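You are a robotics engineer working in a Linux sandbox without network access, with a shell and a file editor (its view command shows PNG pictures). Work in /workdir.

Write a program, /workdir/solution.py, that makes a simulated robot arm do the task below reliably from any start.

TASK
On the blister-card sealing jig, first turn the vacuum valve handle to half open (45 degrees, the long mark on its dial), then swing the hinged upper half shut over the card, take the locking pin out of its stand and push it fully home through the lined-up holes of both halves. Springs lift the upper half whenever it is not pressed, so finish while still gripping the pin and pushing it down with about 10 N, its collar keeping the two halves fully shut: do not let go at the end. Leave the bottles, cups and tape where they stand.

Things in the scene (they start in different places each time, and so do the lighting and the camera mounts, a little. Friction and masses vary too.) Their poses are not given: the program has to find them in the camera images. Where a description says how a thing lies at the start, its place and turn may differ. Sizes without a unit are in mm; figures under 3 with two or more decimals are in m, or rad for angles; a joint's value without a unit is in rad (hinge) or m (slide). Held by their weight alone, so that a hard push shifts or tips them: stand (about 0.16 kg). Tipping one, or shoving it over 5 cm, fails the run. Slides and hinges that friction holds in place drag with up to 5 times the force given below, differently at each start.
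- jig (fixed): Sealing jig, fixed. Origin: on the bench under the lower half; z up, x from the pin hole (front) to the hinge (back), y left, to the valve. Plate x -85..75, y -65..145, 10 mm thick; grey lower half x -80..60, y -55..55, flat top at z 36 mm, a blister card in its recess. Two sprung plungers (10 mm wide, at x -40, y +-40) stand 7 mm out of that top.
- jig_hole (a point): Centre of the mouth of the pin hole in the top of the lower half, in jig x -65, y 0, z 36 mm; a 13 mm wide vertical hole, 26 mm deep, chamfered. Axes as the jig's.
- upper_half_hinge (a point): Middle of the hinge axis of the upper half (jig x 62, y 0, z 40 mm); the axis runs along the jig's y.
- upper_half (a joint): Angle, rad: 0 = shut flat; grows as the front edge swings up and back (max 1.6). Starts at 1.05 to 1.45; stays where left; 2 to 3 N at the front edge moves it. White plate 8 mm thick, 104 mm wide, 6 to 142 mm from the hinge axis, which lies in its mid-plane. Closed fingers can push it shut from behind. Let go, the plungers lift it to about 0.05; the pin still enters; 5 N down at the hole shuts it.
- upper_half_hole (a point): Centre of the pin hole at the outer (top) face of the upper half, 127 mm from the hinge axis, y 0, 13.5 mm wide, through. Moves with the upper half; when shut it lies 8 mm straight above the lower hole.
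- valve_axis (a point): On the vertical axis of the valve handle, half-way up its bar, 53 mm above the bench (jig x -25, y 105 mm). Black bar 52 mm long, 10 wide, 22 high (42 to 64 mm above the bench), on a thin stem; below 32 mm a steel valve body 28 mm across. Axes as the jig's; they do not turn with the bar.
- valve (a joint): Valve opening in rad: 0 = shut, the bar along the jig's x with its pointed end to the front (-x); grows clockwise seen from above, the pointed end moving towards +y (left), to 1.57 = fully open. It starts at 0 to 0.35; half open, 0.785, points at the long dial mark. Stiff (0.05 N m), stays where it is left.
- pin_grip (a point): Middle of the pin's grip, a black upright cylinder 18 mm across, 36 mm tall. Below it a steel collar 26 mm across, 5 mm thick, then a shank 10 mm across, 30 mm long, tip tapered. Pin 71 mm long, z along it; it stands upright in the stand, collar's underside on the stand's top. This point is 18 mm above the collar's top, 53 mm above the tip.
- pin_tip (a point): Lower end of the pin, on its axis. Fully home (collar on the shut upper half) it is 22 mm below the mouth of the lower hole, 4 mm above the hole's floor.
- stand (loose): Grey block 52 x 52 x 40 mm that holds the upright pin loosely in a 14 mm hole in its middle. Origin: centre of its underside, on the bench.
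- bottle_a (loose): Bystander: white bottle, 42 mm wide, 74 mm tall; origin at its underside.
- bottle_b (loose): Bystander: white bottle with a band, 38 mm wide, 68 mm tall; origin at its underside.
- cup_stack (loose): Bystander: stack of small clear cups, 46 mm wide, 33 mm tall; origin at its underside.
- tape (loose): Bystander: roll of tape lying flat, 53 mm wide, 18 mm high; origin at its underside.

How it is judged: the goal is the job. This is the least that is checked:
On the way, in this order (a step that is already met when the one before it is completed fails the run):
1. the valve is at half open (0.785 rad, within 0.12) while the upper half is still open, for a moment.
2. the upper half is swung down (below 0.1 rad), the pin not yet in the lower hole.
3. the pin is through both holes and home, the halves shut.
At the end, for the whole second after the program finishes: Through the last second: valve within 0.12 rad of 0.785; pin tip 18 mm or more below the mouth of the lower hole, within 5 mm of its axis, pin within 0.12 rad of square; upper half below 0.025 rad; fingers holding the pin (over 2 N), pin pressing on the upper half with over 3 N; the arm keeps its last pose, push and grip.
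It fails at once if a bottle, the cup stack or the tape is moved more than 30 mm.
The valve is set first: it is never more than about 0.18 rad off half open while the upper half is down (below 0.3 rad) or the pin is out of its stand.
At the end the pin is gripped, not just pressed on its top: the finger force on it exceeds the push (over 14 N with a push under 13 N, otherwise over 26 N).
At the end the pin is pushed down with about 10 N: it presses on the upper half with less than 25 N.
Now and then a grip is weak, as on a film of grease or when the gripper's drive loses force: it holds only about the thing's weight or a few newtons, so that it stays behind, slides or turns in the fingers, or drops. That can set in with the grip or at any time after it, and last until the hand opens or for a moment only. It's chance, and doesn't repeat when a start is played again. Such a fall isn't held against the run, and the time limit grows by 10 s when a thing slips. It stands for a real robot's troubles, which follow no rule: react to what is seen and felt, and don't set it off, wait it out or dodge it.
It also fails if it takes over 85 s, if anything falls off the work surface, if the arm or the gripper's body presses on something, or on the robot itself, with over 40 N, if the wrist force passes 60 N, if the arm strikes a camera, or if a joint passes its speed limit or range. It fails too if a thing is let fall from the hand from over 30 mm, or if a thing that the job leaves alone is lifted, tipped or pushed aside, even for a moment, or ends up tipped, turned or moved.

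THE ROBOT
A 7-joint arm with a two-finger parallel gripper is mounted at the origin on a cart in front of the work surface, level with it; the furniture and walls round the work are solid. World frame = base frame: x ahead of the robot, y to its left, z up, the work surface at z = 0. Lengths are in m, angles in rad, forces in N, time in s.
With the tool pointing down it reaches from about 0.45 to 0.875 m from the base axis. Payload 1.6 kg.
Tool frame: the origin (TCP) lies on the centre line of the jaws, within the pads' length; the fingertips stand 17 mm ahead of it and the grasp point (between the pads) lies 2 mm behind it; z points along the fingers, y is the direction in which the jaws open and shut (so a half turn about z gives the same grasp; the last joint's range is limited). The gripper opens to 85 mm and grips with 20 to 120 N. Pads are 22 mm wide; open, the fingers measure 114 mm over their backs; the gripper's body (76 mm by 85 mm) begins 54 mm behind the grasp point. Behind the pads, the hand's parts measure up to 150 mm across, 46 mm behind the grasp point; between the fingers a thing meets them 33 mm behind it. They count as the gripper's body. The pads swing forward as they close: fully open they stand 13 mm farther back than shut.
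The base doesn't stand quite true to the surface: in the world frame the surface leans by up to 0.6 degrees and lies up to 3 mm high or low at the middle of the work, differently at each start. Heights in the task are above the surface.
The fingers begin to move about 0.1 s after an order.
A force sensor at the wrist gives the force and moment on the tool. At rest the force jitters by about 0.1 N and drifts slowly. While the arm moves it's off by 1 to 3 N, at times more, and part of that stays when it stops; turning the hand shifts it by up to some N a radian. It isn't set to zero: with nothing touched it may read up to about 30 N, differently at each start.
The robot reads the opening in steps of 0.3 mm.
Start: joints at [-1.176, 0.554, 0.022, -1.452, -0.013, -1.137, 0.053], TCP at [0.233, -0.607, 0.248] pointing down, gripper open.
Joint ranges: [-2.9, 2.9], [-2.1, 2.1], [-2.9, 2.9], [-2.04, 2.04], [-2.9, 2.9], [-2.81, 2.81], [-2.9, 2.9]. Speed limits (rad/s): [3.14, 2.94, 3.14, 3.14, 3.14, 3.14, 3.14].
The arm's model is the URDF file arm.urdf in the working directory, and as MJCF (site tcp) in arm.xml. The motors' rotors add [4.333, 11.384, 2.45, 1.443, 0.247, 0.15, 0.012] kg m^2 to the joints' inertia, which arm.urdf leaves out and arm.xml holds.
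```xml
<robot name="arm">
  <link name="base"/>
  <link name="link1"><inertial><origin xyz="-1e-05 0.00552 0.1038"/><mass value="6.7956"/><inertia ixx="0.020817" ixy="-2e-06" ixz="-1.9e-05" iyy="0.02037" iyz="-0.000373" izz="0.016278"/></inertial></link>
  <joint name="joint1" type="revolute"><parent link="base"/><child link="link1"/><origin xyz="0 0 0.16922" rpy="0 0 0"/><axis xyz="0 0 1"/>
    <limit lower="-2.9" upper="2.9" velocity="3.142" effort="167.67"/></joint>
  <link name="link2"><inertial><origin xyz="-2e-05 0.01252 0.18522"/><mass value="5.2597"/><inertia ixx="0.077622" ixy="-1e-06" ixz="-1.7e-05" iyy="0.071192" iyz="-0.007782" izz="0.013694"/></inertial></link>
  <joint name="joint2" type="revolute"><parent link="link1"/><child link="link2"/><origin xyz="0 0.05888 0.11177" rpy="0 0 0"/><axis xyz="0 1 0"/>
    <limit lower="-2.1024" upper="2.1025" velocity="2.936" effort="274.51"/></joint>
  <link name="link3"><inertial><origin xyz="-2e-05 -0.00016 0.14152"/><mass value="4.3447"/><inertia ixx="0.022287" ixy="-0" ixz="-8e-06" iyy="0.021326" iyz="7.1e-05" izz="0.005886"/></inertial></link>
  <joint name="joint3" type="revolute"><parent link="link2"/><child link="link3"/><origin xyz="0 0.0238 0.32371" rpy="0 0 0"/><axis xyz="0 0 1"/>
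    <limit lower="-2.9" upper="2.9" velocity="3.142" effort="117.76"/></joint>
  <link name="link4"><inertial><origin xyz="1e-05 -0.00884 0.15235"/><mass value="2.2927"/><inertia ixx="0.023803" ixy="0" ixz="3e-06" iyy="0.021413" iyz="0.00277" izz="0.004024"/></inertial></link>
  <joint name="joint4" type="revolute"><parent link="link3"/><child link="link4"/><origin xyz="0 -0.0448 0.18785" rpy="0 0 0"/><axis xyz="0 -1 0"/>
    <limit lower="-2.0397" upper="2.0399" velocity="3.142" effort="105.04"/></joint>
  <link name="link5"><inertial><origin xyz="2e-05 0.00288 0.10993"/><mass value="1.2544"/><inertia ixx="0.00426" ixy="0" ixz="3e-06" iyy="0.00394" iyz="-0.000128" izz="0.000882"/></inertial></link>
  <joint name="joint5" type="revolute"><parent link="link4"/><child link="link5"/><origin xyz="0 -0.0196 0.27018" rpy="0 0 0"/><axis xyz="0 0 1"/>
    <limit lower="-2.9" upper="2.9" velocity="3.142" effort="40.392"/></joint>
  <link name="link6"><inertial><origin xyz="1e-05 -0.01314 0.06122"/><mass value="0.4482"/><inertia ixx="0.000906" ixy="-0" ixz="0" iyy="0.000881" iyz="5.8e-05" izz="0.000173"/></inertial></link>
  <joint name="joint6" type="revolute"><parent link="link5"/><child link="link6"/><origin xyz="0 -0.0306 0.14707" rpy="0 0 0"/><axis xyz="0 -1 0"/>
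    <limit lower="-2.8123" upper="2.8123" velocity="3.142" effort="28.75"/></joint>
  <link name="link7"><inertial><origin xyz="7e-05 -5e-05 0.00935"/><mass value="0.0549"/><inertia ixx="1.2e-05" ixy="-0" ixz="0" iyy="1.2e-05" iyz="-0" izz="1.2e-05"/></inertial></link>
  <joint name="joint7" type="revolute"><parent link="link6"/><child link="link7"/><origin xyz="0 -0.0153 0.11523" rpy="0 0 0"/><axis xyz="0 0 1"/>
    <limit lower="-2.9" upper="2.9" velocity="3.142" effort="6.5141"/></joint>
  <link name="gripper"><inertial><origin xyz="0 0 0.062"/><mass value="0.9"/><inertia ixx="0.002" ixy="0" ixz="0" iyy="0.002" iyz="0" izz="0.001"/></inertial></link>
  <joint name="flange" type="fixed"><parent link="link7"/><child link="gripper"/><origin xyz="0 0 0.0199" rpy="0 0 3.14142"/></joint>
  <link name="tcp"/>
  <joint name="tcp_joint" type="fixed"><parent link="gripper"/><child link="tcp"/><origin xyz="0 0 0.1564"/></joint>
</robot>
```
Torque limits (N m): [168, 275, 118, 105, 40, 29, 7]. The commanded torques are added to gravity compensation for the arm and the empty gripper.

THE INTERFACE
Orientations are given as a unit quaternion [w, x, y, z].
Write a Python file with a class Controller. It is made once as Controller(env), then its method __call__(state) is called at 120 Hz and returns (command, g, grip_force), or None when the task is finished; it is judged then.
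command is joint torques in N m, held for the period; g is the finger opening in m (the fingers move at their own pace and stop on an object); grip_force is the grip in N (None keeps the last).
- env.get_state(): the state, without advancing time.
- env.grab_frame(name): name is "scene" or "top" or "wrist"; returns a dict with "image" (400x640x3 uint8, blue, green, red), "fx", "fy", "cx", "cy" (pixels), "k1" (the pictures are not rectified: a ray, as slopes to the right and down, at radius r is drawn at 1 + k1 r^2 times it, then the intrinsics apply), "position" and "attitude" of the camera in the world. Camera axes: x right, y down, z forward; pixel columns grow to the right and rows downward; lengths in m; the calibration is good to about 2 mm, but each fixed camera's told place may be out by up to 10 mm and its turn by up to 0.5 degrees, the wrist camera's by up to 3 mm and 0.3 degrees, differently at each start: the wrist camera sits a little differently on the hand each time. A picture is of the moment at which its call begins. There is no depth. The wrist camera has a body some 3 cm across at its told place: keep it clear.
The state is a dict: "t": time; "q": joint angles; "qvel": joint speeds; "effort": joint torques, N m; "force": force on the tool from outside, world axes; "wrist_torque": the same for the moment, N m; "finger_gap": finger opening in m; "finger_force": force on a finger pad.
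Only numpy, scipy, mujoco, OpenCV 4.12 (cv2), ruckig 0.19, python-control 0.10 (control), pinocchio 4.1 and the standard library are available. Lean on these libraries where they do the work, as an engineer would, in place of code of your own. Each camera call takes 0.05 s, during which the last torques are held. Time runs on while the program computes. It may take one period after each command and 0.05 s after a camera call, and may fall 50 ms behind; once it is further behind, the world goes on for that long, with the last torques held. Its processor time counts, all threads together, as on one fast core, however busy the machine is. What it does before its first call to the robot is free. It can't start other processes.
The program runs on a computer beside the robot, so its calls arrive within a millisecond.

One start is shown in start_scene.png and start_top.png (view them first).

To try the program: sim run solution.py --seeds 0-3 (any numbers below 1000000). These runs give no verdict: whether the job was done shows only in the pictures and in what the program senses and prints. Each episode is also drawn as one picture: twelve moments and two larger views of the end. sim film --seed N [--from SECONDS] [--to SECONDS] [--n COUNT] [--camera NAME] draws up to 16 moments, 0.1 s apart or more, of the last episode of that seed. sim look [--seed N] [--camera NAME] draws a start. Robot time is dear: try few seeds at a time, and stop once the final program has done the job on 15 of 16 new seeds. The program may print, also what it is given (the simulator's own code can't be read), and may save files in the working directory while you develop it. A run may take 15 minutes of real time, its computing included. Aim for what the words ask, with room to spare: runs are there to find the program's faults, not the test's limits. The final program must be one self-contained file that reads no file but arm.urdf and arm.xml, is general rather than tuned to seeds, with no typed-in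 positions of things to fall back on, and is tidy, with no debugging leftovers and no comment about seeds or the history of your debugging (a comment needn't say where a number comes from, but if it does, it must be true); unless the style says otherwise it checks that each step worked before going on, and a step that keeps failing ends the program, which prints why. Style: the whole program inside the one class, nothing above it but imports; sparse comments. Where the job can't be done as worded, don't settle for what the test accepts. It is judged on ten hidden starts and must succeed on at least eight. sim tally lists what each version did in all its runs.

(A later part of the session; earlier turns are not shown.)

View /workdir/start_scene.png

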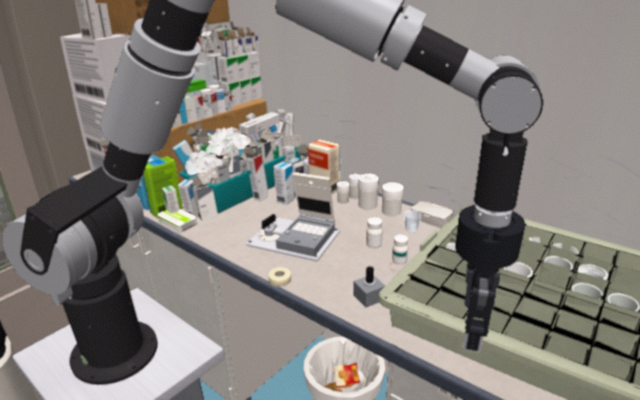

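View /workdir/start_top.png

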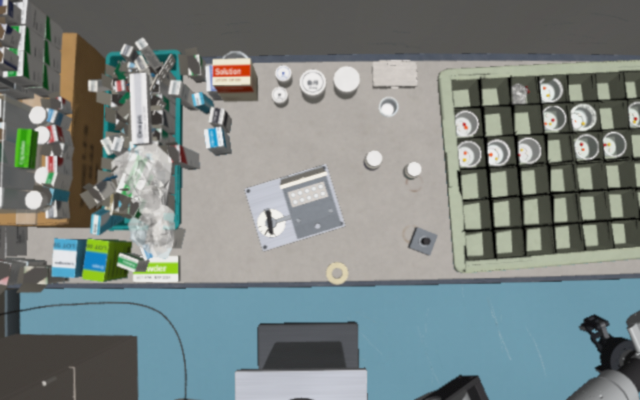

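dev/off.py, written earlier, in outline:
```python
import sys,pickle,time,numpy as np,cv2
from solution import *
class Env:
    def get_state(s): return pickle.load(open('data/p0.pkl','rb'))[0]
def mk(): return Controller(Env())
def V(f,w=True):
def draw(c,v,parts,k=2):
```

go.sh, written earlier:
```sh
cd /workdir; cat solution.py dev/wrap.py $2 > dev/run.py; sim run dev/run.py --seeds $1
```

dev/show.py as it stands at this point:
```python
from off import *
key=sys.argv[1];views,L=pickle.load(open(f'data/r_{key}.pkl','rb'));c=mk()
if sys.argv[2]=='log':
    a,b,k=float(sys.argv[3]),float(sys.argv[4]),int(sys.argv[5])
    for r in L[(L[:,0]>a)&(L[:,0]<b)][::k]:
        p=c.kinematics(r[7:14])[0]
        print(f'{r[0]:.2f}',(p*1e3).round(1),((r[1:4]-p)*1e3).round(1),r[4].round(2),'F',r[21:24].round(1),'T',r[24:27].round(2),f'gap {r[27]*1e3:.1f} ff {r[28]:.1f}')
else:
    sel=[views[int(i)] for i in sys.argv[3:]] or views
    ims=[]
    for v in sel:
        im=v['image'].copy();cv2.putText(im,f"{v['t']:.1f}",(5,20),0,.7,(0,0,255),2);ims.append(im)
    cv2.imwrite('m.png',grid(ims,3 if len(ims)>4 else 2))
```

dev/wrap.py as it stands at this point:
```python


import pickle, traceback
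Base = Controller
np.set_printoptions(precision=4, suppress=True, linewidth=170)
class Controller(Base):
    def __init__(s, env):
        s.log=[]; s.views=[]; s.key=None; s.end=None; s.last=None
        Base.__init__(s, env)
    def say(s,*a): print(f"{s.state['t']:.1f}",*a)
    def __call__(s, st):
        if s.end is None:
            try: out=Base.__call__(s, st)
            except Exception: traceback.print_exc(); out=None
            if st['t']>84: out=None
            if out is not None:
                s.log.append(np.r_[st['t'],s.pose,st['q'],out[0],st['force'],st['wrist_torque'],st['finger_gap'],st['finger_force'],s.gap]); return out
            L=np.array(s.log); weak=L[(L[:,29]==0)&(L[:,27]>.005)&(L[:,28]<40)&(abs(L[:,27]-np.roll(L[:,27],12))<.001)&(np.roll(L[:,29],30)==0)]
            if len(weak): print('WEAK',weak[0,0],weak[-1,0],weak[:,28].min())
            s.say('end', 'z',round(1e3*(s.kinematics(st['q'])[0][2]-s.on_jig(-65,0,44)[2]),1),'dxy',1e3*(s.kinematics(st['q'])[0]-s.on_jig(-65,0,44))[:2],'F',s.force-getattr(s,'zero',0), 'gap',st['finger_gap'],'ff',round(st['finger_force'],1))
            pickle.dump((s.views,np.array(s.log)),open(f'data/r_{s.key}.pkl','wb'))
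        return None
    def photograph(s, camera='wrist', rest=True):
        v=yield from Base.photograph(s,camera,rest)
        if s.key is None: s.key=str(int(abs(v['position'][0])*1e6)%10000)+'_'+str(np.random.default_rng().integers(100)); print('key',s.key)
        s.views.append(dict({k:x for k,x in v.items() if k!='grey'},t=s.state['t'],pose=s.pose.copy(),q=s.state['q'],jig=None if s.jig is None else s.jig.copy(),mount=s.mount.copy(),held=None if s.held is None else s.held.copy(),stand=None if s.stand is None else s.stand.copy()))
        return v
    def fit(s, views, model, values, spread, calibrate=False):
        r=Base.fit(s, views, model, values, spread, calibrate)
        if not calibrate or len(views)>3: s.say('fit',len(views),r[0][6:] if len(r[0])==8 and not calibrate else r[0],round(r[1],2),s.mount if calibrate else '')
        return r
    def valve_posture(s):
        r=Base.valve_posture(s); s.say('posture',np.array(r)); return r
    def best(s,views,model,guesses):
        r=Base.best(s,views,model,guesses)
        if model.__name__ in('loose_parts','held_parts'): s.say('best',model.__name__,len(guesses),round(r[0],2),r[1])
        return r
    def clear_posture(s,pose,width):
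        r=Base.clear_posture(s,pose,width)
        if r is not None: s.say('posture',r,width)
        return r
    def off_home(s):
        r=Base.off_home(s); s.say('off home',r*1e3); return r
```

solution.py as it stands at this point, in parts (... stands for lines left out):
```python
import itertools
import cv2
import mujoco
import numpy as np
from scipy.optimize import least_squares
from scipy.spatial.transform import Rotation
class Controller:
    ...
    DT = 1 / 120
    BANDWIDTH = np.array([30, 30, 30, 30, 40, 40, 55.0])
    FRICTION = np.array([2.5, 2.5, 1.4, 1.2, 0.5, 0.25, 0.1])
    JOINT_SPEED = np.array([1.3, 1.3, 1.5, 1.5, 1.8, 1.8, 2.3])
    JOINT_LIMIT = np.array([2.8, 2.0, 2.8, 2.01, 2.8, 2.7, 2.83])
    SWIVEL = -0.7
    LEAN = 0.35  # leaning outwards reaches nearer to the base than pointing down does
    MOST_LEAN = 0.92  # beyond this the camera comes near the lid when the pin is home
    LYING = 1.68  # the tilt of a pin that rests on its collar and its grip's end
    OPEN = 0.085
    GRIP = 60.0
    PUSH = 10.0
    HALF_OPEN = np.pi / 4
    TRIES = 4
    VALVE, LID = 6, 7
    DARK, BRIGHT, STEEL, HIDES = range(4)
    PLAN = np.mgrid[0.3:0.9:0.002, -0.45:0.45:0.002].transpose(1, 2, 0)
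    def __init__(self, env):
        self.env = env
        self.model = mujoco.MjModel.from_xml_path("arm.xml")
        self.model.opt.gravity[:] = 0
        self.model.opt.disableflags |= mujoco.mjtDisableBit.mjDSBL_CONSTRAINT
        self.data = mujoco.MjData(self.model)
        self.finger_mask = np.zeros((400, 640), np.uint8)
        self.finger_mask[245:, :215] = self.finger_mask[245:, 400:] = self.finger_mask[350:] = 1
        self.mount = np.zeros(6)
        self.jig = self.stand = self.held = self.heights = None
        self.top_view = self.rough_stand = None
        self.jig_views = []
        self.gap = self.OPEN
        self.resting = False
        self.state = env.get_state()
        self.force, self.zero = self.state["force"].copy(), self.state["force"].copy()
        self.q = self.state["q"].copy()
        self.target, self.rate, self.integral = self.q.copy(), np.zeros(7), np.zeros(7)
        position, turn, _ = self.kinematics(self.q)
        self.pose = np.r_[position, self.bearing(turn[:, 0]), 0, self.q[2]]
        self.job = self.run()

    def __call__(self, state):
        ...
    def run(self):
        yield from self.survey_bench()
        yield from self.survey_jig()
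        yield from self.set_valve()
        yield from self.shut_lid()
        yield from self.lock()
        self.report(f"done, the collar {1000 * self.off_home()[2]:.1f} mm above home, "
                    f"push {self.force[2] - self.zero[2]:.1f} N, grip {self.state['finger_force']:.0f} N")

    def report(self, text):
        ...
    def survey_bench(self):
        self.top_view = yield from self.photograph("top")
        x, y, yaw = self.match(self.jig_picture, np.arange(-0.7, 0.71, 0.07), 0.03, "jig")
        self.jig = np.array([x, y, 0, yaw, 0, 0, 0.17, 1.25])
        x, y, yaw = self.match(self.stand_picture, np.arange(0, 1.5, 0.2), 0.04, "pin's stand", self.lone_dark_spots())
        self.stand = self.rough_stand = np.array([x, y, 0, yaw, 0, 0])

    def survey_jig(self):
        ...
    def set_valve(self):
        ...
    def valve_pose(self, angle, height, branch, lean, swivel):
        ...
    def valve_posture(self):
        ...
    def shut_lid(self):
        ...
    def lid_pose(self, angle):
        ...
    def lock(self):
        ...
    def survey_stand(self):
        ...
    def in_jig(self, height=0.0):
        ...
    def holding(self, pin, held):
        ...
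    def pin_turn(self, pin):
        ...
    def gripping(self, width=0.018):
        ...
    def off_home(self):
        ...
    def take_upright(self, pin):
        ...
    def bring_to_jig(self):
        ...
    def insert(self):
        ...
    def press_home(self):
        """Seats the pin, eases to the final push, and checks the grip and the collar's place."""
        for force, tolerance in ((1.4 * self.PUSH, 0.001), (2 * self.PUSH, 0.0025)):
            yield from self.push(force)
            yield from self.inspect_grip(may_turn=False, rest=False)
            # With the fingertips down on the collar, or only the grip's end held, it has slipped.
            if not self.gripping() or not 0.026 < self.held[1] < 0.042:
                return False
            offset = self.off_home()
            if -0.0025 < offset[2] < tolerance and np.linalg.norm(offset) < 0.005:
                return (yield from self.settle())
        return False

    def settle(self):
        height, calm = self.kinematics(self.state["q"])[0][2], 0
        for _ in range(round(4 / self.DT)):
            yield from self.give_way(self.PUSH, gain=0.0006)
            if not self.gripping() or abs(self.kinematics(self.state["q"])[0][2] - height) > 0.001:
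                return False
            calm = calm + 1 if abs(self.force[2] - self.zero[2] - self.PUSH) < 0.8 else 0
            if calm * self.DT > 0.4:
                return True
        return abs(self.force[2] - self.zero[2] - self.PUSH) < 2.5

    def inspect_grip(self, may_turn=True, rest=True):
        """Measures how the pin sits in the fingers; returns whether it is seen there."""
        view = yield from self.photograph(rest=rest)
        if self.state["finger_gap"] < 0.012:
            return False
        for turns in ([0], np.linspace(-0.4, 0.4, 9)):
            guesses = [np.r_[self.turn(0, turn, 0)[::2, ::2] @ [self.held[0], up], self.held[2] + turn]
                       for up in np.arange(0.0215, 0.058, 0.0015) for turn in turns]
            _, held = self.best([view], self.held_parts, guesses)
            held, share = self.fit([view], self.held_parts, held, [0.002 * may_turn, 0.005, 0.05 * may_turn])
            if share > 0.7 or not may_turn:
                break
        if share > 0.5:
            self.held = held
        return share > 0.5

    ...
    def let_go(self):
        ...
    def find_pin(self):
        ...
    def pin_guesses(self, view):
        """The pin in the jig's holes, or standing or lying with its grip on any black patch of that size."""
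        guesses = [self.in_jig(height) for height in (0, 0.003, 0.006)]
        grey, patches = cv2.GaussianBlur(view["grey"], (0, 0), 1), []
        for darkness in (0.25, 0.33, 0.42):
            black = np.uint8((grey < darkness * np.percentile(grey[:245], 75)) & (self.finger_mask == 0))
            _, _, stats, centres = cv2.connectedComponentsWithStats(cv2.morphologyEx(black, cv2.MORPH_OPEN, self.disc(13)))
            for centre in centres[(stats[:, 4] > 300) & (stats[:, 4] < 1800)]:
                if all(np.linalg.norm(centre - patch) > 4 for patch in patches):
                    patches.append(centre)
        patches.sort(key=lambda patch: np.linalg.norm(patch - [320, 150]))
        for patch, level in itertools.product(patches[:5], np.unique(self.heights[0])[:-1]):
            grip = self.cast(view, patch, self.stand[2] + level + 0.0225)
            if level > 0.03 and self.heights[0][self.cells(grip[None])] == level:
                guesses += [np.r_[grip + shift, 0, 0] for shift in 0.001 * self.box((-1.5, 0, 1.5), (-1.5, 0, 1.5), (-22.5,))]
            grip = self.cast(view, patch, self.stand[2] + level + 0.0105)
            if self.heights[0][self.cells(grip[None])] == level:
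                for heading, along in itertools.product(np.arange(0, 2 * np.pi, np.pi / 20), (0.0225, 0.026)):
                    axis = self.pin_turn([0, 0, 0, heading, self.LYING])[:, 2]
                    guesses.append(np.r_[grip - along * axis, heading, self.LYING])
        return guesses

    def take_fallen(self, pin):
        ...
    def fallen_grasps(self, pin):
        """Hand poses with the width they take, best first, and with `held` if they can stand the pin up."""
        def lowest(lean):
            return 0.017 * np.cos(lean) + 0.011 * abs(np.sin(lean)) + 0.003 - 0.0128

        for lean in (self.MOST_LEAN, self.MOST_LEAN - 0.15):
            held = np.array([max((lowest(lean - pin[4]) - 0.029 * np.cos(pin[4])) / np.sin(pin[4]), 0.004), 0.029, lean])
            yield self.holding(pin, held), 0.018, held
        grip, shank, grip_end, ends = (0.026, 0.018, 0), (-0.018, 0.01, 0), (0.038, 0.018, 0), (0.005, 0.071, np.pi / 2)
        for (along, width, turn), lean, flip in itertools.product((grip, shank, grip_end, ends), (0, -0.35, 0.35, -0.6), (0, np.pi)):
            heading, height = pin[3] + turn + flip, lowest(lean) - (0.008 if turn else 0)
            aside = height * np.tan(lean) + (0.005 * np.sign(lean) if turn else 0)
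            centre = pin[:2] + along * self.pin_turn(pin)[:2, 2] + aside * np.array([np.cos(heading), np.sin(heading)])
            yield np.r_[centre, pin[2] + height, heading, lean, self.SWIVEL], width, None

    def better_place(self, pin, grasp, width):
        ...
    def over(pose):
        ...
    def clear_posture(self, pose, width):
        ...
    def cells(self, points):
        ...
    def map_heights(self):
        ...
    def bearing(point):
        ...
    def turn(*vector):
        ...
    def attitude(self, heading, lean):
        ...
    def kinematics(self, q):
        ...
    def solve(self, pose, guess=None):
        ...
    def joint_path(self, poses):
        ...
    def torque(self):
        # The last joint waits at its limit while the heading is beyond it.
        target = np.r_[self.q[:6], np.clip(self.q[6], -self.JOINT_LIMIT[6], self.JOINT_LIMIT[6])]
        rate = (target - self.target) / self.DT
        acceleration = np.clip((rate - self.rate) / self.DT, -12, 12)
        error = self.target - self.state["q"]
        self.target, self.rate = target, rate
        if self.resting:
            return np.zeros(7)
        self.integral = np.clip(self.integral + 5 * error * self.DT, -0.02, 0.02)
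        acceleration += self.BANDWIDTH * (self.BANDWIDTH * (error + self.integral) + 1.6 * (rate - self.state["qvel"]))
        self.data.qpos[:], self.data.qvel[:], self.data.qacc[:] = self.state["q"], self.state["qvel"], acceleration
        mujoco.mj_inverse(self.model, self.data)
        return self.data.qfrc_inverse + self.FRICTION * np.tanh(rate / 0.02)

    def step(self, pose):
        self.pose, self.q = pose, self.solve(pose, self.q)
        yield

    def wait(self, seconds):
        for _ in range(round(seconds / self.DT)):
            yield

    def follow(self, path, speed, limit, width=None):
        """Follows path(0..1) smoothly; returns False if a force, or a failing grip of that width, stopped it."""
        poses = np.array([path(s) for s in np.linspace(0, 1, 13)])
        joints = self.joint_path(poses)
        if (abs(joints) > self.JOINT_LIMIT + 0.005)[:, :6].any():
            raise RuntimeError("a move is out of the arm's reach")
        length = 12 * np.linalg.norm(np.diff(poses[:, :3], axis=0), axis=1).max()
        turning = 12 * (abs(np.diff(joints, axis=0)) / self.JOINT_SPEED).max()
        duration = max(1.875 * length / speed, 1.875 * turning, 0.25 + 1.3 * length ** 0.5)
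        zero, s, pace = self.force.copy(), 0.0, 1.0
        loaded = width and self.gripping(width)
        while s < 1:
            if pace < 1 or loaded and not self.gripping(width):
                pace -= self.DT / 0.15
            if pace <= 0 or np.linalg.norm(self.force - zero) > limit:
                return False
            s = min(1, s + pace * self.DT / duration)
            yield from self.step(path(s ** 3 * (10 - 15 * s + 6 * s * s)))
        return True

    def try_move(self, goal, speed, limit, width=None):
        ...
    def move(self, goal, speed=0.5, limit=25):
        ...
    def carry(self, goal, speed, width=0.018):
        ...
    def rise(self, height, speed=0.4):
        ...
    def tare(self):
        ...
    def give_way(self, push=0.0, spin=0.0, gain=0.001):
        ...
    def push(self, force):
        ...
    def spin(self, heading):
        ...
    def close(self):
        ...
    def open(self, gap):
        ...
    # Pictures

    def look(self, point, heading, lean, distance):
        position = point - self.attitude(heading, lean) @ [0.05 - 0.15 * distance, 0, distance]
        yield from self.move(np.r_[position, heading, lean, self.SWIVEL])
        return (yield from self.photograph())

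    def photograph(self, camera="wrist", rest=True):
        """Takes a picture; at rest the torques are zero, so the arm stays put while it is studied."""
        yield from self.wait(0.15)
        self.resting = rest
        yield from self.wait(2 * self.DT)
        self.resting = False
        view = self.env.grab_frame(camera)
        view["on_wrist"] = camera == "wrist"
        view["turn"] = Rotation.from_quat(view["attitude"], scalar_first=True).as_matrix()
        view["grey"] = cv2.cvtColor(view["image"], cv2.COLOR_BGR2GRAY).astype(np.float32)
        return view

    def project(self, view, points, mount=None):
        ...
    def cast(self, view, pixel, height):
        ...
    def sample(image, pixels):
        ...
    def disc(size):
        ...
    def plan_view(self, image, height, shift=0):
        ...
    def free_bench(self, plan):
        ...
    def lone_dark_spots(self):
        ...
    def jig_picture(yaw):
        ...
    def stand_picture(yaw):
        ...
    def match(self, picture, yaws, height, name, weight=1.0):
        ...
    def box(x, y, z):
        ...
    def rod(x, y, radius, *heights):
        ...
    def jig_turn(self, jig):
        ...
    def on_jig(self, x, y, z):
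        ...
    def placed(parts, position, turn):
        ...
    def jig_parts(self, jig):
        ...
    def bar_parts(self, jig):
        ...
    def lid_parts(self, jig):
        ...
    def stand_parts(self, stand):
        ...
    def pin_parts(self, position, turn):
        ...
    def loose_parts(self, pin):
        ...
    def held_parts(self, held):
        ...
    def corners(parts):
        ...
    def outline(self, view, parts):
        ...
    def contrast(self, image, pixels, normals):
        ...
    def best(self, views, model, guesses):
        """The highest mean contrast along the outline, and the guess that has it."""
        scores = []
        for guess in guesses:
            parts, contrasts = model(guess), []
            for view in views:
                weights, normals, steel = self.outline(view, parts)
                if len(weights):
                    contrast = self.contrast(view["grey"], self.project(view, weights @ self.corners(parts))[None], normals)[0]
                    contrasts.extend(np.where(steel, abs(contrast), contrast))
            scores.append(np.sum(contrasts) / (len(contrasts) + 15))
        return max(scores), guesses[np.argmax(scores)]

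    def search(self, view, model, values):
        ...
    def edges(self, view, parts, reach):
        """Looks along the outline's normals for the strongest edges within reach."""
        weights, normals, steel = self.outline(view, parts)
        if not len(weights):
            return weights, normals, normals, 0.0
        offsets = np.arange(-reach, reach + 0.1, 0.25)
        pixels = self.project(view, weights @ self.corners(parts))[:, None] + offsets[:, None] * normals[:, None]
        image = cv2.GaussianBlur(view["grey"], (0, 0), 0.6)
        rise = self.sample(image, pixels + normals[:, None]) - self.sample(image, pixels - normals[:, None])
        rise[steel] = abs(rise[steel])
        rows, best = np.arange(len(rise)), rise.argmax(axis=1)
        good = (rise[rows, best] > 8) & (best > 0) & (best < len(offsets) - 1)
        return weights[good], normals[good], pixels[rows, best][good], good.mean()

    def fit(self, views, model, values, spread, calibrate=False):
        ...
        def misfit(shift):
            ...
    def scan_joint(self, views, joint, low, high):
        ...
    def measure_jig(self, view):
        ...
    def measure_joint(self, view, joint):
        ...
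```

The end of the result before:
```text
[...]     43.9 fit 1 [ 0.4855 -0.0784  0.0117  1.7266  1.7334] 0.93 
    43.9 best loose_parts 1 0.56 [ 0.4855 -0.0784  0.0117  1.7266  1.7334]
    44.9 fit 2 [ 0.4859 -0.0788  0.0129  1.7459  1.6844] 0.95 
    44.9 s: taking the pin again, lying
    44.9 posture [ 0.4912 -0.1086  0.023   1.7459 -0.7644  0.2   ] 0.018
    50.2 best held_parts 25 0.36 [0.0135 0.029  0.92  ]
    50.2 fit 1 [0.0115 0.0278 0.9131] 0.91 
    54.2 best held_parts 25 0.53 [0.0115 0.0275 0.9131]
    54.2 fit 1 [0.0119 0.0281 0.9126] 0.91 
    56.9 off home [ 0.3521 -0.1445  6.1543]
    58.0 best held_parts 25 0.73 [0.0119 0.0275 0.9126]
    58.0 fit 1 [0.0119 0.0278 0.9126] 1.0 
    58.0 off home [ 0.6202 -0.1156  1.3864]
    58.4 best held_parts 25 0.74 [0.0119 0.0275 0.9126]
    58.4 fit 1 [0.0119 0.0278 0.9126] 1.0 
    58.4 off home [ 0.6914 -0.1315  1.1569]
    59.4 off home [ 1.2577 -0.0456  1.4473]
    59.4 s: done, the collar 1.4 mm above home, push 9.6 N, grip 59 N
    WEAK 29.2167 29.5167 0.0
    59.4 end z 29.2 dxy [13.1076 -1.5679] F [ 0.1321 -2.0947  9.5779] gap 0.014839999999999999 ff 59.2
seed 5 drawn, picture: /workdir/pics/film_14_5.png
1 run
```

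```bash
cd /workdir; cat > dev/off11.py <<'E'
from off import *
for key in sys.argv[1:]:
    views,L=pickle.load(open(f'data/r_{key}.pkl','rb'));c=mk();r=L[-1];J=c.kinematics(r[7:14])[2]
    print(key,'wrench implied by last torques',np.linalg.lstsq(J.T,r[14:21],rcond=None)[0].round(1))
E
python dev/off11.py 9570 3216_2 4848_83 9798_85
python - <<'E'
s=open('solution.py').read()
def rep(a,b,n=1):
    global s
    assert s.count(a)>=1,a
    s=s.replace(a,b)
rep("        self.resting = False\n        self.state = env","        self.resting_push = None\n        self.state = env")
rep('''        if self.resting:
            return np.zeros(7)
''','''        if self.resting_push is not None:
            return -self.resting_push * self.kinematics(self.state["q"])[2][2]
''')
rep('''    def photograph(self, camera="wrist", rest=True):
        """Takes a picture; at rest the torques are zero, so the arm stays put while it is studied."""
        yield from self.wait(0.15)
        self.resting = rest
        yield from self.wait(2 * self.DT)
        self.resting = False
''','''    def photograph(self, camera="wrist", push=0.0):
        yield from self.wait(0.15)
        yield from self.rest(2 * self.DT, push)
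''')
rep('''    def follow(self''','''    def rest(self, seconds, push):
        """Gives only the torques of a push down, which keep the arm still however long they are held."""
        self.resting_push = push
        yield from self.wait(seconds)
        self.resting_push = None

    def follow(self''')
rep("self.inspect_grip(may_turn=False, rest=False)","self.inspect_grip(may_turn=False, push=force)")
rep("def inspect_grip(self, may_turn=True, rest=True):","def inspect_grip(self, may_turn=True, push=0.0):")
rep("self.photograph(rest=rest)","self.photograph(push=push)")
a=s.index("    def settle(self):");b=s.index("    def inspect_grip")
s=s[:a]+'''    def settle(self):
        height = self.kinematics(self.state["q"])[0][2]
        for _ in range(self.TRIES):
            for _ in range(round(1.5 / self.DT)):
                if abs(self.pushing() - self.PUSH) < 0.5 or not self.gripping():
                    break
                yield from self.give_way(self.PUSH, gain=0.0006)
            yield from self.rest(0.4, self.PUSH)
            if not self.gripping() or abs(self.kinematics(self.state["q"])[0][2] - height) > 0.001:
                return False
            if abs(self.pushing() - self.PUSH) < 1.5:
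                return True
        return abs(self.pushing() - self.PUSH) < 3

    def pushing(self):
        return self.force[2] - self.zero[2]

'''+s[b:]
rep("{self.force[2] - self.zero[2]:.1f} N","{self.pushing():.1f} N")
# tidy long lines
rep('''        x, y, yaw = self.match(self.stand_picture, np.arange(0, 1.5, 0.2), 0.04, "pin's stand", self.lone_dark_spots())''','''        x, y, yaw = self.match(self.stand_picture, np.arange(0, 1.5, 0.2), 0.04, "stand", self.lone_dark_spots())''')
rep('''            _, _, stats, centres = cv2.connectedComponentsWithStats(cv2.morphologyEx(black, cv2.MORPH_OPEN, self.disc(13)))
''','''            black = cv2.morphologyEx(black, cv2.MORPH_OPEN, self.disc(13))
            _, _, stats, centres = cv2.connectedComponentsWithStats(black)
''')
rep('''                guesses += [np.r_[grip + shift, 0, 0] for shift in 0.001 * self.box((-1.5, 0, 1.5), (-1.5, 0, 1.5), (-22.5,))]
''','''                shifts = 0.001 * self.box((-1.5, 0, 1.5), (-1.5, 0, 1.5), (-22.5,))
                guesses += [np.r_[grip + shift, 0, 0] for shift in shifts]
''')
rep('''            held = np.array([max((lowest(lean - pin[4]) - 0.029 * np.cos(pin[4])) / np.sin(pin[4]), 0.004), 0.029, lean])
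''','''            out = (lowest(lean - pin[4]) - 0.029 * np.cos(pin[4])) / np.sin(pin[4])
            held = np.array([max(out, 0.004), 0.029, lean])
''')
rep('''        grip, shank, grip_end, ends = (0.026, 0.018, 0), (-0.018, 0.01, 0), (0.038, 0.018, 0), (0.005, 0.071, np.pi / 2)
        for (along, width, turn), lean, flip in itertools.product((grip, shank, grip_end, ends), (0, -0.35, 0.35, -0.6), (0, np.pi)):
''','''        # Across the grip, the shank or the grip's end, or from end to end.
        holds = ((0.026, 0.018, 0), (-0.018, 0.01, 0), (0.038, 0.018, 0), (0.005, 0.071, np.pi / 2))
        for (along, width, turn), lean, flip in itertools.product(holds, (0, -0.35, 0.35, -0.6), (0, np.pi)):
''')
rep('''        def lowest(lean):
''','''        def lowest(lean):
            """The TCP's height above the collar's middle with the fingertips 3 mm above what it lies on."""
''')
rep('''                    contrast = self.contrast(view["grey"], self.project(view, weights @ self.corners(parts))[None], normals)[0]
''','''                    pixels = self.project(view, weights @ self.corners(parts))
                    contrast = self.contrast(view["grey"], pixels[None], normals)[0]
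''')
open('solution.py','w').write(s)
w=open('dev/wrap.py').read().replace("rest=True","push=0.").replace("camera,rest","camera,push");open('dev/wrap.py','w').write(w)
E
awk 'length>120{print FILENAME":"FNR": "length}' solution.py; sed -n '/# Motion/,$p' solution.py | sed -n 42,420p
cat > dev/hold.py <<'E'


Logged = Controller
class Controller(Logged):
    """Keeps the last torques for a second after the end, to watch the push."""
    keep=None; t_end=None
    def __call__(s, st):
        if s.t_end is None:
            out=Logged.__call__(s, st)
            if out is not None: s.keep=out; return out
            s.t_end=st['t']; s.F=[]
        s.F.append(st['force'][2]-s.zero[2])
        if st['t']>s.t_end+1: print('held push',np.round(s.F[::20],1)); return None
        return s.keep
E
bash dev/go.sh 44 dev/hold.py | grep -v best; bash dev/go.sh 58 dev/hold.py | grep -v best
```

```text
9570 wrench implied by last torques [  1.6   2.8 -15.6  -2.6   0.7  -0. ]
3216_2 wrench implied by last torques [ 11.   -1.6 -13.3   1.7   3.   -0.4]
4848_83 wrench implied by last torques [-6.   0.6 -8.2  0.5 -1.9  0.4]
9798_85 wrench implied by last torques [-15.    6.1  -2.5  -0.5  -3.9   0.9]
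        return np.array(joints)

    def torque(self):
        # The last joint waits at its limit while the heading is beyond it.
        target = np.r_[self.q[:6], np.clip(self.q[6], -self.JOINT_LIMIT[6], self.JOINT_LIMIT[6])]
        rate = (target - self.target) / self.DT
        acceleration = np.clip((rate - self.rate) / self.DT, -12, 12)
        error = self.target - self.state["q"]
        self.target, self.rate = target, rate
        if self.resting_push is not None:
            return -self.resting_push * self.kinematics(self.state["q"])[2][2]
        self.integral = np.clip(self.integral + 5 * error * self.DT, -0.02, 0.02)
        acceleration += self.BANDWIDTH * (self.BANDWIDTH * (error + self.integral) + 1.6 * (rate - self.state["qvel"]))
        self.data.qpos[:], self.data.qvel[:], self.data.qacc[:] = self.state["q"], self.state["qvel"], acceleration
        mujoco.mj_inverse(self.model, self.data)
        return self.data.qfrc_inverse + self.FRICTION * np.tanh(rate / 0.02)

    def step(self, pose):
        self.pose, self.q = pose, self.solve(pose, self.q)
        yield

    def wait(self, seconds):
        for _ in range(round(seconds / self.DT)):
            yield

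    def rest(self, seconds, push):
        """Gives only the torques of a push down, which keep the arm still however long they are held."""
        self.resting_push = push
        yield from self.wait(seconds)
        self.resting_push = None

    def follow(self, path, speed, limit, width=None):
        """Follows path(0..1) smoothly; returns False if a force, or a failing grip of that width, stopped it."""
        poses = np.array([path(s) for s in np.linspace(0, 1, 13)])
        joints = self.joint_path(poses)
        if (abs(joints) > self.JOINT_LIMIT + 0.005)[:, :6].any():
            raise RuntimeError("a move is out of the arm's reach")
        length = 12 * np.linalg.norm(np.diff(poses[:, :3], axis=0), axis=1).max()
        turning = 12 * (abs(np.diff(joints, axis=0)) / self.JOINT_SPEED).max()
        duration = max(1.875 * length / speed, 1.875 * turning, 0.25 + 1.3 * length ** 0.5)
        zero, s, pace = self.force.copy(), 0.0, 1.0
        loaded = width and self.gripping(width)
        while s < 1:
            if pace < 1 or loaded and not self.gripping(width):
                pace -= self.DT / 0.15
            if pace <= 0 or np.linalg.norm(self.force - zero) > limit:
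                return False
            s = min(1, s + pace * self.DT / duration)
            yield from self.step(path(s ** 3 * (10 - 15 * s + 6 * s * s)))
        return True

    def try_move(self, goal, speed, limit, width=None):
        start = self.pose.copy()
        return (yield from self.follow(lambda s: start + s * (goal - start), speed, limit, width))

    def move(self, goal, speed=0.5, limit=25):
        if not (yield from self.try_move(goal, speed, limit)):
            raise RuntimeError("the hand met something in its way")

    def carry(self, goal, speed, width=0.018):
        return (yield from self.try_move(goal, speed, 20, width))

    def rise(self, height, speed=0.4):
        yield from self.move(np.r_[self.pose[:2], height, self.pose[3:]], speed, 40)

    def tare(self):
        yield from self.wait(0.2)
        self.zero = self.force.copy()

    def give_way(self, push=0.0, spin=0.0, gain=0.001):
        """One period of yielding to all forces but the wanted push down."""
        excess, slack = self.force - self.zero - [0, 0, push], np.array([1.5, 1.5, 0.2 if push else 2.5])
        velocity = np.clip(gain * (excess - np.clip(excess, -slack, slack)), -0.012, 0.012)
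        yield from self.step(self.pose + np.r_[velocity, spin, 0, 0] * self.DT)

    def push(self, force):
        """Pushes down until the hand stops sinking, or its fingertips are down at the lid."""
        heights, lowest = [], self.in_jig()[2] + 0.02
        while self.pose[2] > lowest and len(heights) * self.DT < 6:
            yield from self.give_way(force)
            heights.append(self.pose[2])
            if len(heights) > 30 and heights[-30] - heights[-1] < 0.0003:
                return

    def spin(self, heading):
        yield from self.step(self.pose + [0, 0, 0, self.q[6] - self.target[6], 0, 0])
        for angle in np.diff((heading - self.pose[3]) * (1 - np.cos(np.linspace(0, np.pi, 150))) / 2):
            yield from self.give_way(spin=angle / self.DT)
        yield from self.wait(0.3)

    def close(self):
        yield from self.tare()
        self.gap = 0.0
        for _ in range(round(0.6 / self.DT)):
            yield from self.give_way()

    def open(self, gap):
        self.gap = gap
        yield from self.wait(0.15 + abs(gap - self.state["finger_gap"]) / 0.13)

    # Pictures

    def look(self, point, heading, lean, distance):
        position = point - self.attitude(heading, lean) @ [0.05 - 0.15 * distance, 0, distance]
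        yield from self.move(np.r_[position, heading, lean, self.SWIVEL])
        return (yield from self.photograph())

    def photograph(self, camera="wrist", push=0.0):
        yield from self.wait(0.15)
        yield from self.rest(2 * self.DT, push)
        view = self.env.grab_frame(camera)
        view["on_wrist"] = camera == "wrist"
        view["turn"] = Rotation.from_quat(view["attitude"], scalar_first=True).as_matrix()
        view["grey"] = cv2.cvtColor(view["image"], cv2.COLOR_BGR2GRAY).astype(np.float32)
        return view

    def project(self, view, points, mount=None):
        local = (points - view["position"]) @ view["turn"]
        if view["on_wrist"]:
            mount = self.mount if mount is None else mount
            local = (local - mount[:3]) @ self.turn(*mount[3:])
        slope = local[..., :2] / local[..., 2:]
        slope = slope * (1 + view["k1"] * (slope ** 2).sum(-1, keepdims=True))
        return slope * [view["fx"], view["fy"]] + [view["cx"], view["cy"]]

    def cast(self, view, pixel, height):
        """The point at this height that a pixel of a wrist picture shows."""
        matrix = np.array([[view["fx"], 0, view["cx"]], [0, view["fy"], view["cy"]], [0, 0, 1]])
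        slope = cv2.undistortPoints(pixel[None, None], matrix, np.array([view["k1"], 0, 0, 0])).ravel()
        origin = view["position"] + view["turn"] @ self.mount[:3]
        ray = view["turn"] @ self.turn(*self.mount[3:]) @ [*slope, 1]
        return origin + ray * (height - origin[2]) / ray[2]

    @staticmethod
    def sample(image, pixels):
        return cv2.remap(image, pixels.astype(np.float32), None, cv2.INTER_LINEAR, borderMode=cv2.BORDER_REPLICATE)

    @staticmethod
    def disc(size):
        return cv2.getStructuringElement(cv2.MORPH_ELLIPSE, (size, size))

    def plan_view(self, image, height, shift=0):
        points = np.dstack([self.PLAN + shift, np.full(self.PLAN.shape[:2], height)])
        return self.sample(image, self.project(self.top_view, points))

    def free_bench(self, plan):
        """Where nothing stands: the largest smooth region, small patches of its colour, and the floor in front."""
        smooth = 1 - cv2.dilate(cv2.Canny(cv2.GaussianBlur(plan, (0, 0), 1), 25, 45), self.disc(3)) // 255
        _, labels, stats, _ = cv2.connectedComponentsWithStats(cv2.morphologyEx(smooth, cv2.MORPH_OPEN, self.disc(5)))
        bench = labels == 1 + stats[1:, cv2.CC_STAT_AREA].argmax()
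        alike = abs(plan - np.median(plan[bench], axis=0)).max(axis=2) < 9
        free = bench | alike & (labels > 0) & (stats[labels, 2:4].max(axis=2) < 25)
        free[:int(np.median(bench.argmax(axis=0))) + 5] = True
        return free

    def lone_dark_spots(self):
        """How far each place, from 0 to 1, is a dark patch of the stand's size with free bench round it."""
        plan = self.plan_view(self.top_view["image"], 0.04)
        free, ring = self.free_bench(plan), np.float32(self.disc(47) - np.pad(self.disc(41), 3))
        grey = cv2.blur(plan.mean(axis=2), (19, 19))
        dark = (0.97 - grey / np.median(grey[free])) / 0.12
        lone = (cv2.filter2D(np.float32(free), -1, ring / ring.sum()) - 0.5) / 0.3
        return np.clip(dark, 0, 1) * np.clip(lone, 0, 1) * ~free

    @staticmethod
    def jig_picture(yaw):
        u, v = np.mgrid[-100:100:2, -80:160:2]
        x, y = u * np.cos(yaw) + v * np.sin(yaw), v * np.cos(yaw) - u * np.sin(yaw)
        bar, dial = (abs(x + 25) < 26) & (abs(y - 105) < 6), np.hypot(x + 25, y - 105) < 34
        card, lower_half = (abs(x - 20) < 20) & (abs(y) < 45), (abs(x + 10) < 70) & (abs(y) < 55)
        plate = (abs(x + 5) < 80) & (abs(y - 40) < 105)
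        return np.select([bar, dial, card, lower_half, plate], [0.1, 0.95, 0.75, 0.45, 0.75], 0.6), (50, 40)

    @staticmethod
    def stand_picture(yaw):
        u, v = np.mgrid[-34:35:2, -34:35:2]
        x, y = u * np.cos(yaw) + v * np.sin(yaw), v * np.cos(yaw) - u * np.sin(yaw)
        return np.select([np.hypot(x, y) < 10, np.maximum(abs(x), abs(y)) < 26], [0.15, 0.42], 0.6), (17, 17)

    def match(self, picture, yaws, height, name, weight=1.0):
        """Finds a thing's rough place and turn in the top view."""
        plan, found = self.plan_view(self.top_view["grey"], height), []
        for yaw in yaws:
            template, (row, column) = picture(yaw)
            template = cv2.GaussianBlur(template.astype(np.float32), (0, 0), 1.3)
            inner, scores = cv2.matchTemplate(plan, template, cv2.TM_CCOEFF_NORMED), np.zeros_like(plan)
            scores[row:row + inner.shape[0], column:column + inner.shape[1]] = inner
            _, score, _, (j, i) = cv2.minMaxLoc(scores * weight)
            found.append((score, *self.PLAN[i, j], yaw))
        if max(found)[0] < 0.4:
            raise RuntimeError(f"the {name} is not to be seen")
        return max(found)[1:]

    # Models: lists of (corners of a convex part, its shade), parts that hide others first

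    @staticmethod
    def box(x, y, z):
        return np.array(list(itertools.product(x, y, z)), float)

    @staticmethod
    def rod(x, y, radius, *heights):
        angles = np.tile(np.arange(20) * np.pi / 10, len(heights))
        return np.column_stack([x + radius * np.cos(angles), y + radius * np.sin(angles), np.repeat(heights, 20)])

    def jig_turn(self, jig):
        return self.turn(*jig[4:6], 0) @ self.turn(0, 0, jig[3])

    def on_jig(self, x, y, z):
        return self.jig[:3] + 0.001 * np.transpose([x, y, z]) @ self.jig_turn(self.jig).T

    @staticmethod
    def placed(parts, position, turn):
        return [(position + 0.001 * corners @ turn.T, shade) for corners, shade in parts]

    def jig_parts(self, jig):
        lid = self.box((-142, -6), (-52, 52), (-4, 4)) @ self.turn(0, jig[self.LID], 0).T + [62, 0, 40]
        bar = self.box((-24, 28), (-5, 5), (43.5, 62)) @ self.turn(0, 0, -jig[self.VALVE]).T + [-25, 105, 0]
        plungers = [(self.rod(-40, y, 4.6, 43), self.BRIGHT) for y in (-40, 40)]
        pipe, barb = self.box((-30, -20), (55, 105), (16, 26)), self.box((-39, 14), (98, 112), (14, 28))
        lower_half, dial = self.box((-80, 60), (-55, 55), (10, 36)), self.rod(-25, 105, 33.5, 12.5)
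        bolts = [(self.rod(x, 136, 4.8, 10, 11.6), self.DARK) for x in (-76, 66)]
        parts = [(lid, self.HIDES), (bar, self.DARK), *plungers, (pipe, self.HIDES), (lower_half, self.DARK),
                 (barb, self.HIDES), (dial, self.BRIGHT), *bolts]
        return self.placed(parts, jig[:3], self.jig_turn(jig))

    def bar_parts(self, jig):
        return self.jig_parts(jig)[:2]

    def lid_parts(self, jig):
        """The face of the lid that looks up."""
        lid = self.jig_parts(jig)[0][0]
        return [(lid[:4] if jig[self.LID] > 0.6 else lid[1::2], self.BRIGHT)]

    def stand_parts(self, stand):
        block = [(self.box((-26, 26), (-26, 26), (0, 40)), self.DARK)]
        grip = self.pin_parts(stand[:3] + [*stand[4:], 0.04], np.eye(3))[:1]
        return grip + self.placed(block, stand[:3], self.turn(0, 0, stand[3]))

    def pin_parts(self, position, turn):
        grip, collar = self.rod(0, 0, 8.8, 5.5, 39.5), self.rod(0, 0, 12.8, 0, 5)
        shank = np.vstack([self.rod(0, 0, 5, 0, -24), self.rod(0, 0, 2.5, -30)])
        return self.placed([(grip, self.DARK), (collar, self.STEEL), (shank, self.STEEL)], position, turn)

    def loose_parts(self, pin):
        grip, collar, shank = self.pin_parts(pin[:3], self.pin_turn(pin))
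        return [collar, grip, shank] if pin[4] else [grip, collar]

    def held_parts(self, held):
        position, turn, _ = self.kinematics(self.state["q"])
        upright = turn @ self.attitude(0, held[2]).T
        fingers = [(self.box((-11, 11), y, (-25, 17)), self.HIDES) for y in ((8, 25), (-25, -8))]
        pin = self.pin_parts(position - upright @ [held[0], 0, held[1]], upright)
        shank_shows = position[2] - self.held[1] > self.jig[2] + 0.065
        return self.placed(fingers, position, turn) + pin[:3 if shank_shows else 2]

    # Fitting models to edges

    @staticmethod
    def corners(parts):
        return np.vstack([corners for corners, _ in parts])

    def outline(self, view, parts):
        """Visible outline points as weights of all corners, dark-to-bright normals, and which may be reversed."""
        hidden, pixels, first = self.finger_mask.copy(), self.project(view, self.corners(parts)), 0
        weights, normals, steel = [], [], []
        for corners, shade in parts:
            hull = first + cv2.convexHull(np.float32(pixels[first:first + len(corners)]), returnPoints=False).ravel()
            first += len(corners)
            if shade != self.HIDES:
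                following = np.roll(hull, -1)
                sides = pixels[following] - pixels[hull]
                lengths = np.linalg.norm(sides, axis=1)
                ends = np.cumsum(lengths)
                along = np.arange(1.5, min(ends[-1], 3000), 3)
                side, rows = np.searchsorted(ends, along), np.arange(len(along))
                weight = np.zeros((len(along), len(pixels)))
                weight[rows, hull[side]] = (ends[side] - along) / lengths[side]
                weight[rows, following[side]] = 1 - weight[rows, hull[side]]
                u, v = (weight @ pixels).T
                seen = (abs(u - 320) < 312) & (abs(v - 200) < 192)
                seen[seen] = hidden[v[seen].astype(int), u[seen].astype(int)] == 0
                weights.append(weight[seen])
                outward = sides[side, ::-1] * [1, -1] / lengths[side, None]
                normals.append(-outward[seen] if shade == self.BRIGHT else outward[seen])
                steel.append(np.full(seen.sum(), shade == self.STEEL))
            polygon = np.int32(pixels[hull].round())
            cv2.polylines(cv2.fillConvexPoly(hidden, polygon, 1), [polygon], True, 1, 4)
        return np.vstack(weights), np.vstack(normals), np.concatenate(steel)

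    def contrast(self, image, pixels, normals):
        """How much brighter the image gets across edges, levelling off at +-1."""
        ahead, behind = self.sample(image, pixels + 1.8 * normals), self.sample(image, pixels - 1.8 * normals)
        return np.tanh(4 * (ahead - behind) / (ahead + behind + 20))

    def best(self, views, model, guesses):
        """The highest mean contrast along the outline, and the guess that has it."""
        scores = []
        for guess in guesses:
            parts, contrasts = model(guess), []
            for view in views:
                weights, normals, steel = self.outline(view, parts)
                if len(weights):
                    pixels = self.project(view, weights @ self.corners(parts))
                    contrast = self.contrast(view["grey"], pixels[None], normals)[0]
                    contrasts.extend(np.where(steel, abs(contrast), contrast))
            scores.append(np.sum(contrasts) / (len(contrasts) + 15))
        return max(scores), guesses[np.argmax(scores)]

    def search(self, view, model, values):
        """Shifts and turns a model over the bench to where its outline suits the picture best."""
        image = cv2.GaussianBlur(view["grey"], (0, 0), 1.2)
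        shifts = 0.001 * self.box(range(-34, 35, 2), range(-34, 35, 2), (0,))
        found = []
        for yaw in np.linspace(-0.14, 0.14, 7):
            trial = values + yaw * np.eye(len(values))[3]
            parts = model(trial)
            weights, normals, _ = self.outline(view, parts)
            pixels = self.project(view, weights[::2] @ self.corners(parts) + shifts[:, None])
            scores = self.contrast(image, pixels, normals[::2]).mean(axis=1)
            trial[:3] += shifts[scores.argmax()]
            found.append((scores.max(), trial))
        return max(found, key=lambda item: item[0])[1]

    def edges(self, view, parts, reach):
        """Looks along the outline's normals for the strongest edges within reach."""
        weights, normals, steel = self.outline(view, parts)
        if not len(weights):
            return weights, normals, normals, 0.0
        offsets = np.arange(-reach, reach + 0.1, 0.25)
        pixels = self.project(view, weights @ self.corners(parts))[:, None] + offsets[:, None] * normals[:, None]
        image = cv2.GaussianBlur(view["grey"], (0, 0), 0.6)
        rise = self.sample(image, pixels + normals[:, None]) - self.sample(image, pixels - normals[:, None])
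        rise[steel] = abs(rise[steel])
        rows, best = np.arange(len(rise)), rise.argmax(axis=1)
        good = (rise[rows, best] > 8) & (best > 0) & (best < len(offsets) - 1)
        return weights[good], normals[good], pixels[rows, best][good], good.mean()

    def fit(self, views, model, values, spread, calibrate=False):
        """Fits a model, and on request the camera's mount, to edges; also returns the share of edges found."""
        count = len(values)
        prior = np.r_[values, np.zeros(6) if calibrate else self.mount]
        spread = np.r_[spread, np.repeat([0.002, 0.004], 3) * calibrate]
        free = np.flatnonzero(spread)
        scale = np.diag(spread)[:, free]
        shift = (np.r_[values, self.mount] - prior)[free] / spread[free]

        def misfit(shift):
            trial = prior + scale @ shift
            corners = self.corners(model(trial[:count]))
            gaps = np.concatenate([((self.project(view, weights @ corners, trial[count:]) - targets) * normals).sum(1)
                                   for view, (weights, normals, targets, _) in zip(views, edges)])
            return np.r_[np.sign(gaps) * np.sqrt(np.log1p((4 * gaps / reach) ** 2)) * reach / 4, shift]

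        for reach in (8, 4, 2.5):
            edges = [self.edges(view, model(values), reach) for view in views]
            shift = least_squares(misfit, shift, method="lm", ftol=1e-4, xtol=1e-4).x
            values, self.mount = np.split(prior + scale @ shift, [count])
        return values, min(share for *_, share in edges)

    def scan_joint(self, views, joint, low, high):
        model = self.bar_parts if joint == self.VALVE else self.lid_parts
        guesses = np.tile(self.jig, (round((high - low) / 0.015), 1))
        guesses[:, joint] = np.linspace(low, high, len(guesses))
        self.jig = self.best(views, model, guesses)[1]
        return model

    def measure_jig(self, view):
        self.jig_views.append(view)
        self.scan_joint(self.jig_views, self.LID, 1.0, 1.5)
        self.scan_joint(self.jig_views, self.VALVE, 0, 0.4)
        self.jig[[2, 4, 5]] = 0
        spread = [0.02, 0.02, 0.002, 0.1, 0.006, 0.006, 0.1, 0]
        self.jig, share = self.fit(self.jig_views, self.jig_parts, self.jig, spread, calibrate=True)
        if share < 0.4:
            raise RuntimeError("the jig does not look as expected")

    def measure_joint(self, view, joint):
        model = self.scan_joint([view], joint, 0, 1.57)
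        self.jig, share = self.fit([view], model, self.jig, 0.1 * np.eye(8)[joint])
seed 44: ran (35.38 s, 0.42 s of it while the program computed)
  peaks (forces smoothed over 0.04 s; joint_speed as a share of its limit): {'wrist_N': 15.08, 'joint_speed': 0.7}
  printed:
    key 9938_29
    5.6 posture [ 3.1416  0.     -0.35  ]
    7.4 fit 4 [ 0.5226 -0.0302 -0.0013  0.2835 -0.0063 -0.0062  0.2397  1.1562] 0.96 [ 0.0014 -0.0007  0.0011  0.005   0.001  -0.0012]
    13.5 fit 1 [0.7762 1.1562] 0.96 
    13.5 s: valve at 0.776 rad
    22.1 fit 1 [0.7762 0.0356] 0.98 
    22.1 s: upper half at 0.036 rad
    23.2 fit 1 [ 0.455  -0.242  -0.0004  1.3733 -0.0005  0.0002] 1.0 
    24.0 fit 2 [ 0.4552 -0.242   0.      1.3761 -0.0003  0.0005] 1.0 
    26.7 fit 1 [0.     0.0289 0.35  ] 0.89 
    27.5 fit 1 [0.    0.029 0.35 ] 0.92 
    28.6 fit 1 [0.     0.0288 0.3677] 0.94 
    31.4 off home [-0.1146  0.0273  5.0687]
    32.4 fit 1 [0.     0.0287 0.3677] 1.0 
    32.4 off home [-0.2431 -0.0012  0.1597]
    33.1 off home [-0.1515  0.0135  0.2775]
    33.1 s: done, the collar 0.3 mm above home, push 10.2 N, grip 60 N
    33.1 end z 29.0 dxy [-0.1099  0.0256] F [-1.6005  0.4777 10.2342] gap 0.016239999999999997 ff 59.8
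    held push [10.3 10.1 10.2 10.3 10.3 10.2 10.2]
seed 44 drawn, picture: /workdir/pics/film_15_44.png
1 run
seed 58: ran (43.65 s, 0.57 s of it while the program computed)
  peaks (forces smoothed over 0.04 s; joint_speed as a share of its limit): {'wrist_N': 15.25, 'joint_speed': 0.7}
  printed:
    key 8628_98
    5.8 posture [3.1416 0.     0.    ]
    7.7 fit 4 [ 0.4921  0.0843 -0.0012 -0.1716  0.0076  0.0026  0.0145  1.2344] 0.94 [ 0.0007  0.0012  0.0004  0.002   0.0008 -0.0002]
    13.9 fit 1 [0.7735 1.2344] 0.93 
    13.9 s: valve at 0.774 rad
    22.5 fit 1 [0.7735 0.0441] 0.98 
    22.5 s: upper half at 0.044 rad
    24.1 fit 1 [ 0.4797 -0.235  -0.0038  1.1409  0.0002 -0.0004] 0.99 
    24.8 fit 2 [ 0.4799 -0.2349 -0.0035  1.142   0.0002 -0.0003] 0.99 
    29.2 fit 1 [ 0.479  -0.2345  0.0335  0.      0.    ] 0.94 
    30.0 fit 2 [ 0.4796 -0.2351  0.0358  0.      0.    ] 0.89 
    30.0 s: taking the pin again, standing
    32.9 fit 1 [0.     0.0286 0.35  ] 0.79 
    33.7 fit 1 [0.     0.0285 0.35  ] 0.91 
    35.3 fit 1 [-0.0003  0.0283  0.3503] 0.7 
    40.1 off home [ 0.0234 -0.0921  1.3003]
    40.7 fit 1 [-0.0003  0.0282  0.3503] 1.0 
    40.7 off home [-0.0091 -0.0986 -0.0136]
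    41.3 off home [ 0.029  -0.0724  0.12  ]
    41.3 s: done, the collar 0.1 mm above home, push 10.2 N, grip 60 N
    WEAK 26.9833 27.5083 4.924653768539429
    41.3 end z 28.3 dxy [-0.2257 -0.0282] F [-0.3632 -0.1649 10.1642] gap 0.016239999999999997 ff 59.7
    held push [10.1 10.  10.2 10.1 10.2 10.2 10.2]
seed 58 drawn, picture: /workdir/pics/film_16_58.png
1 run
```

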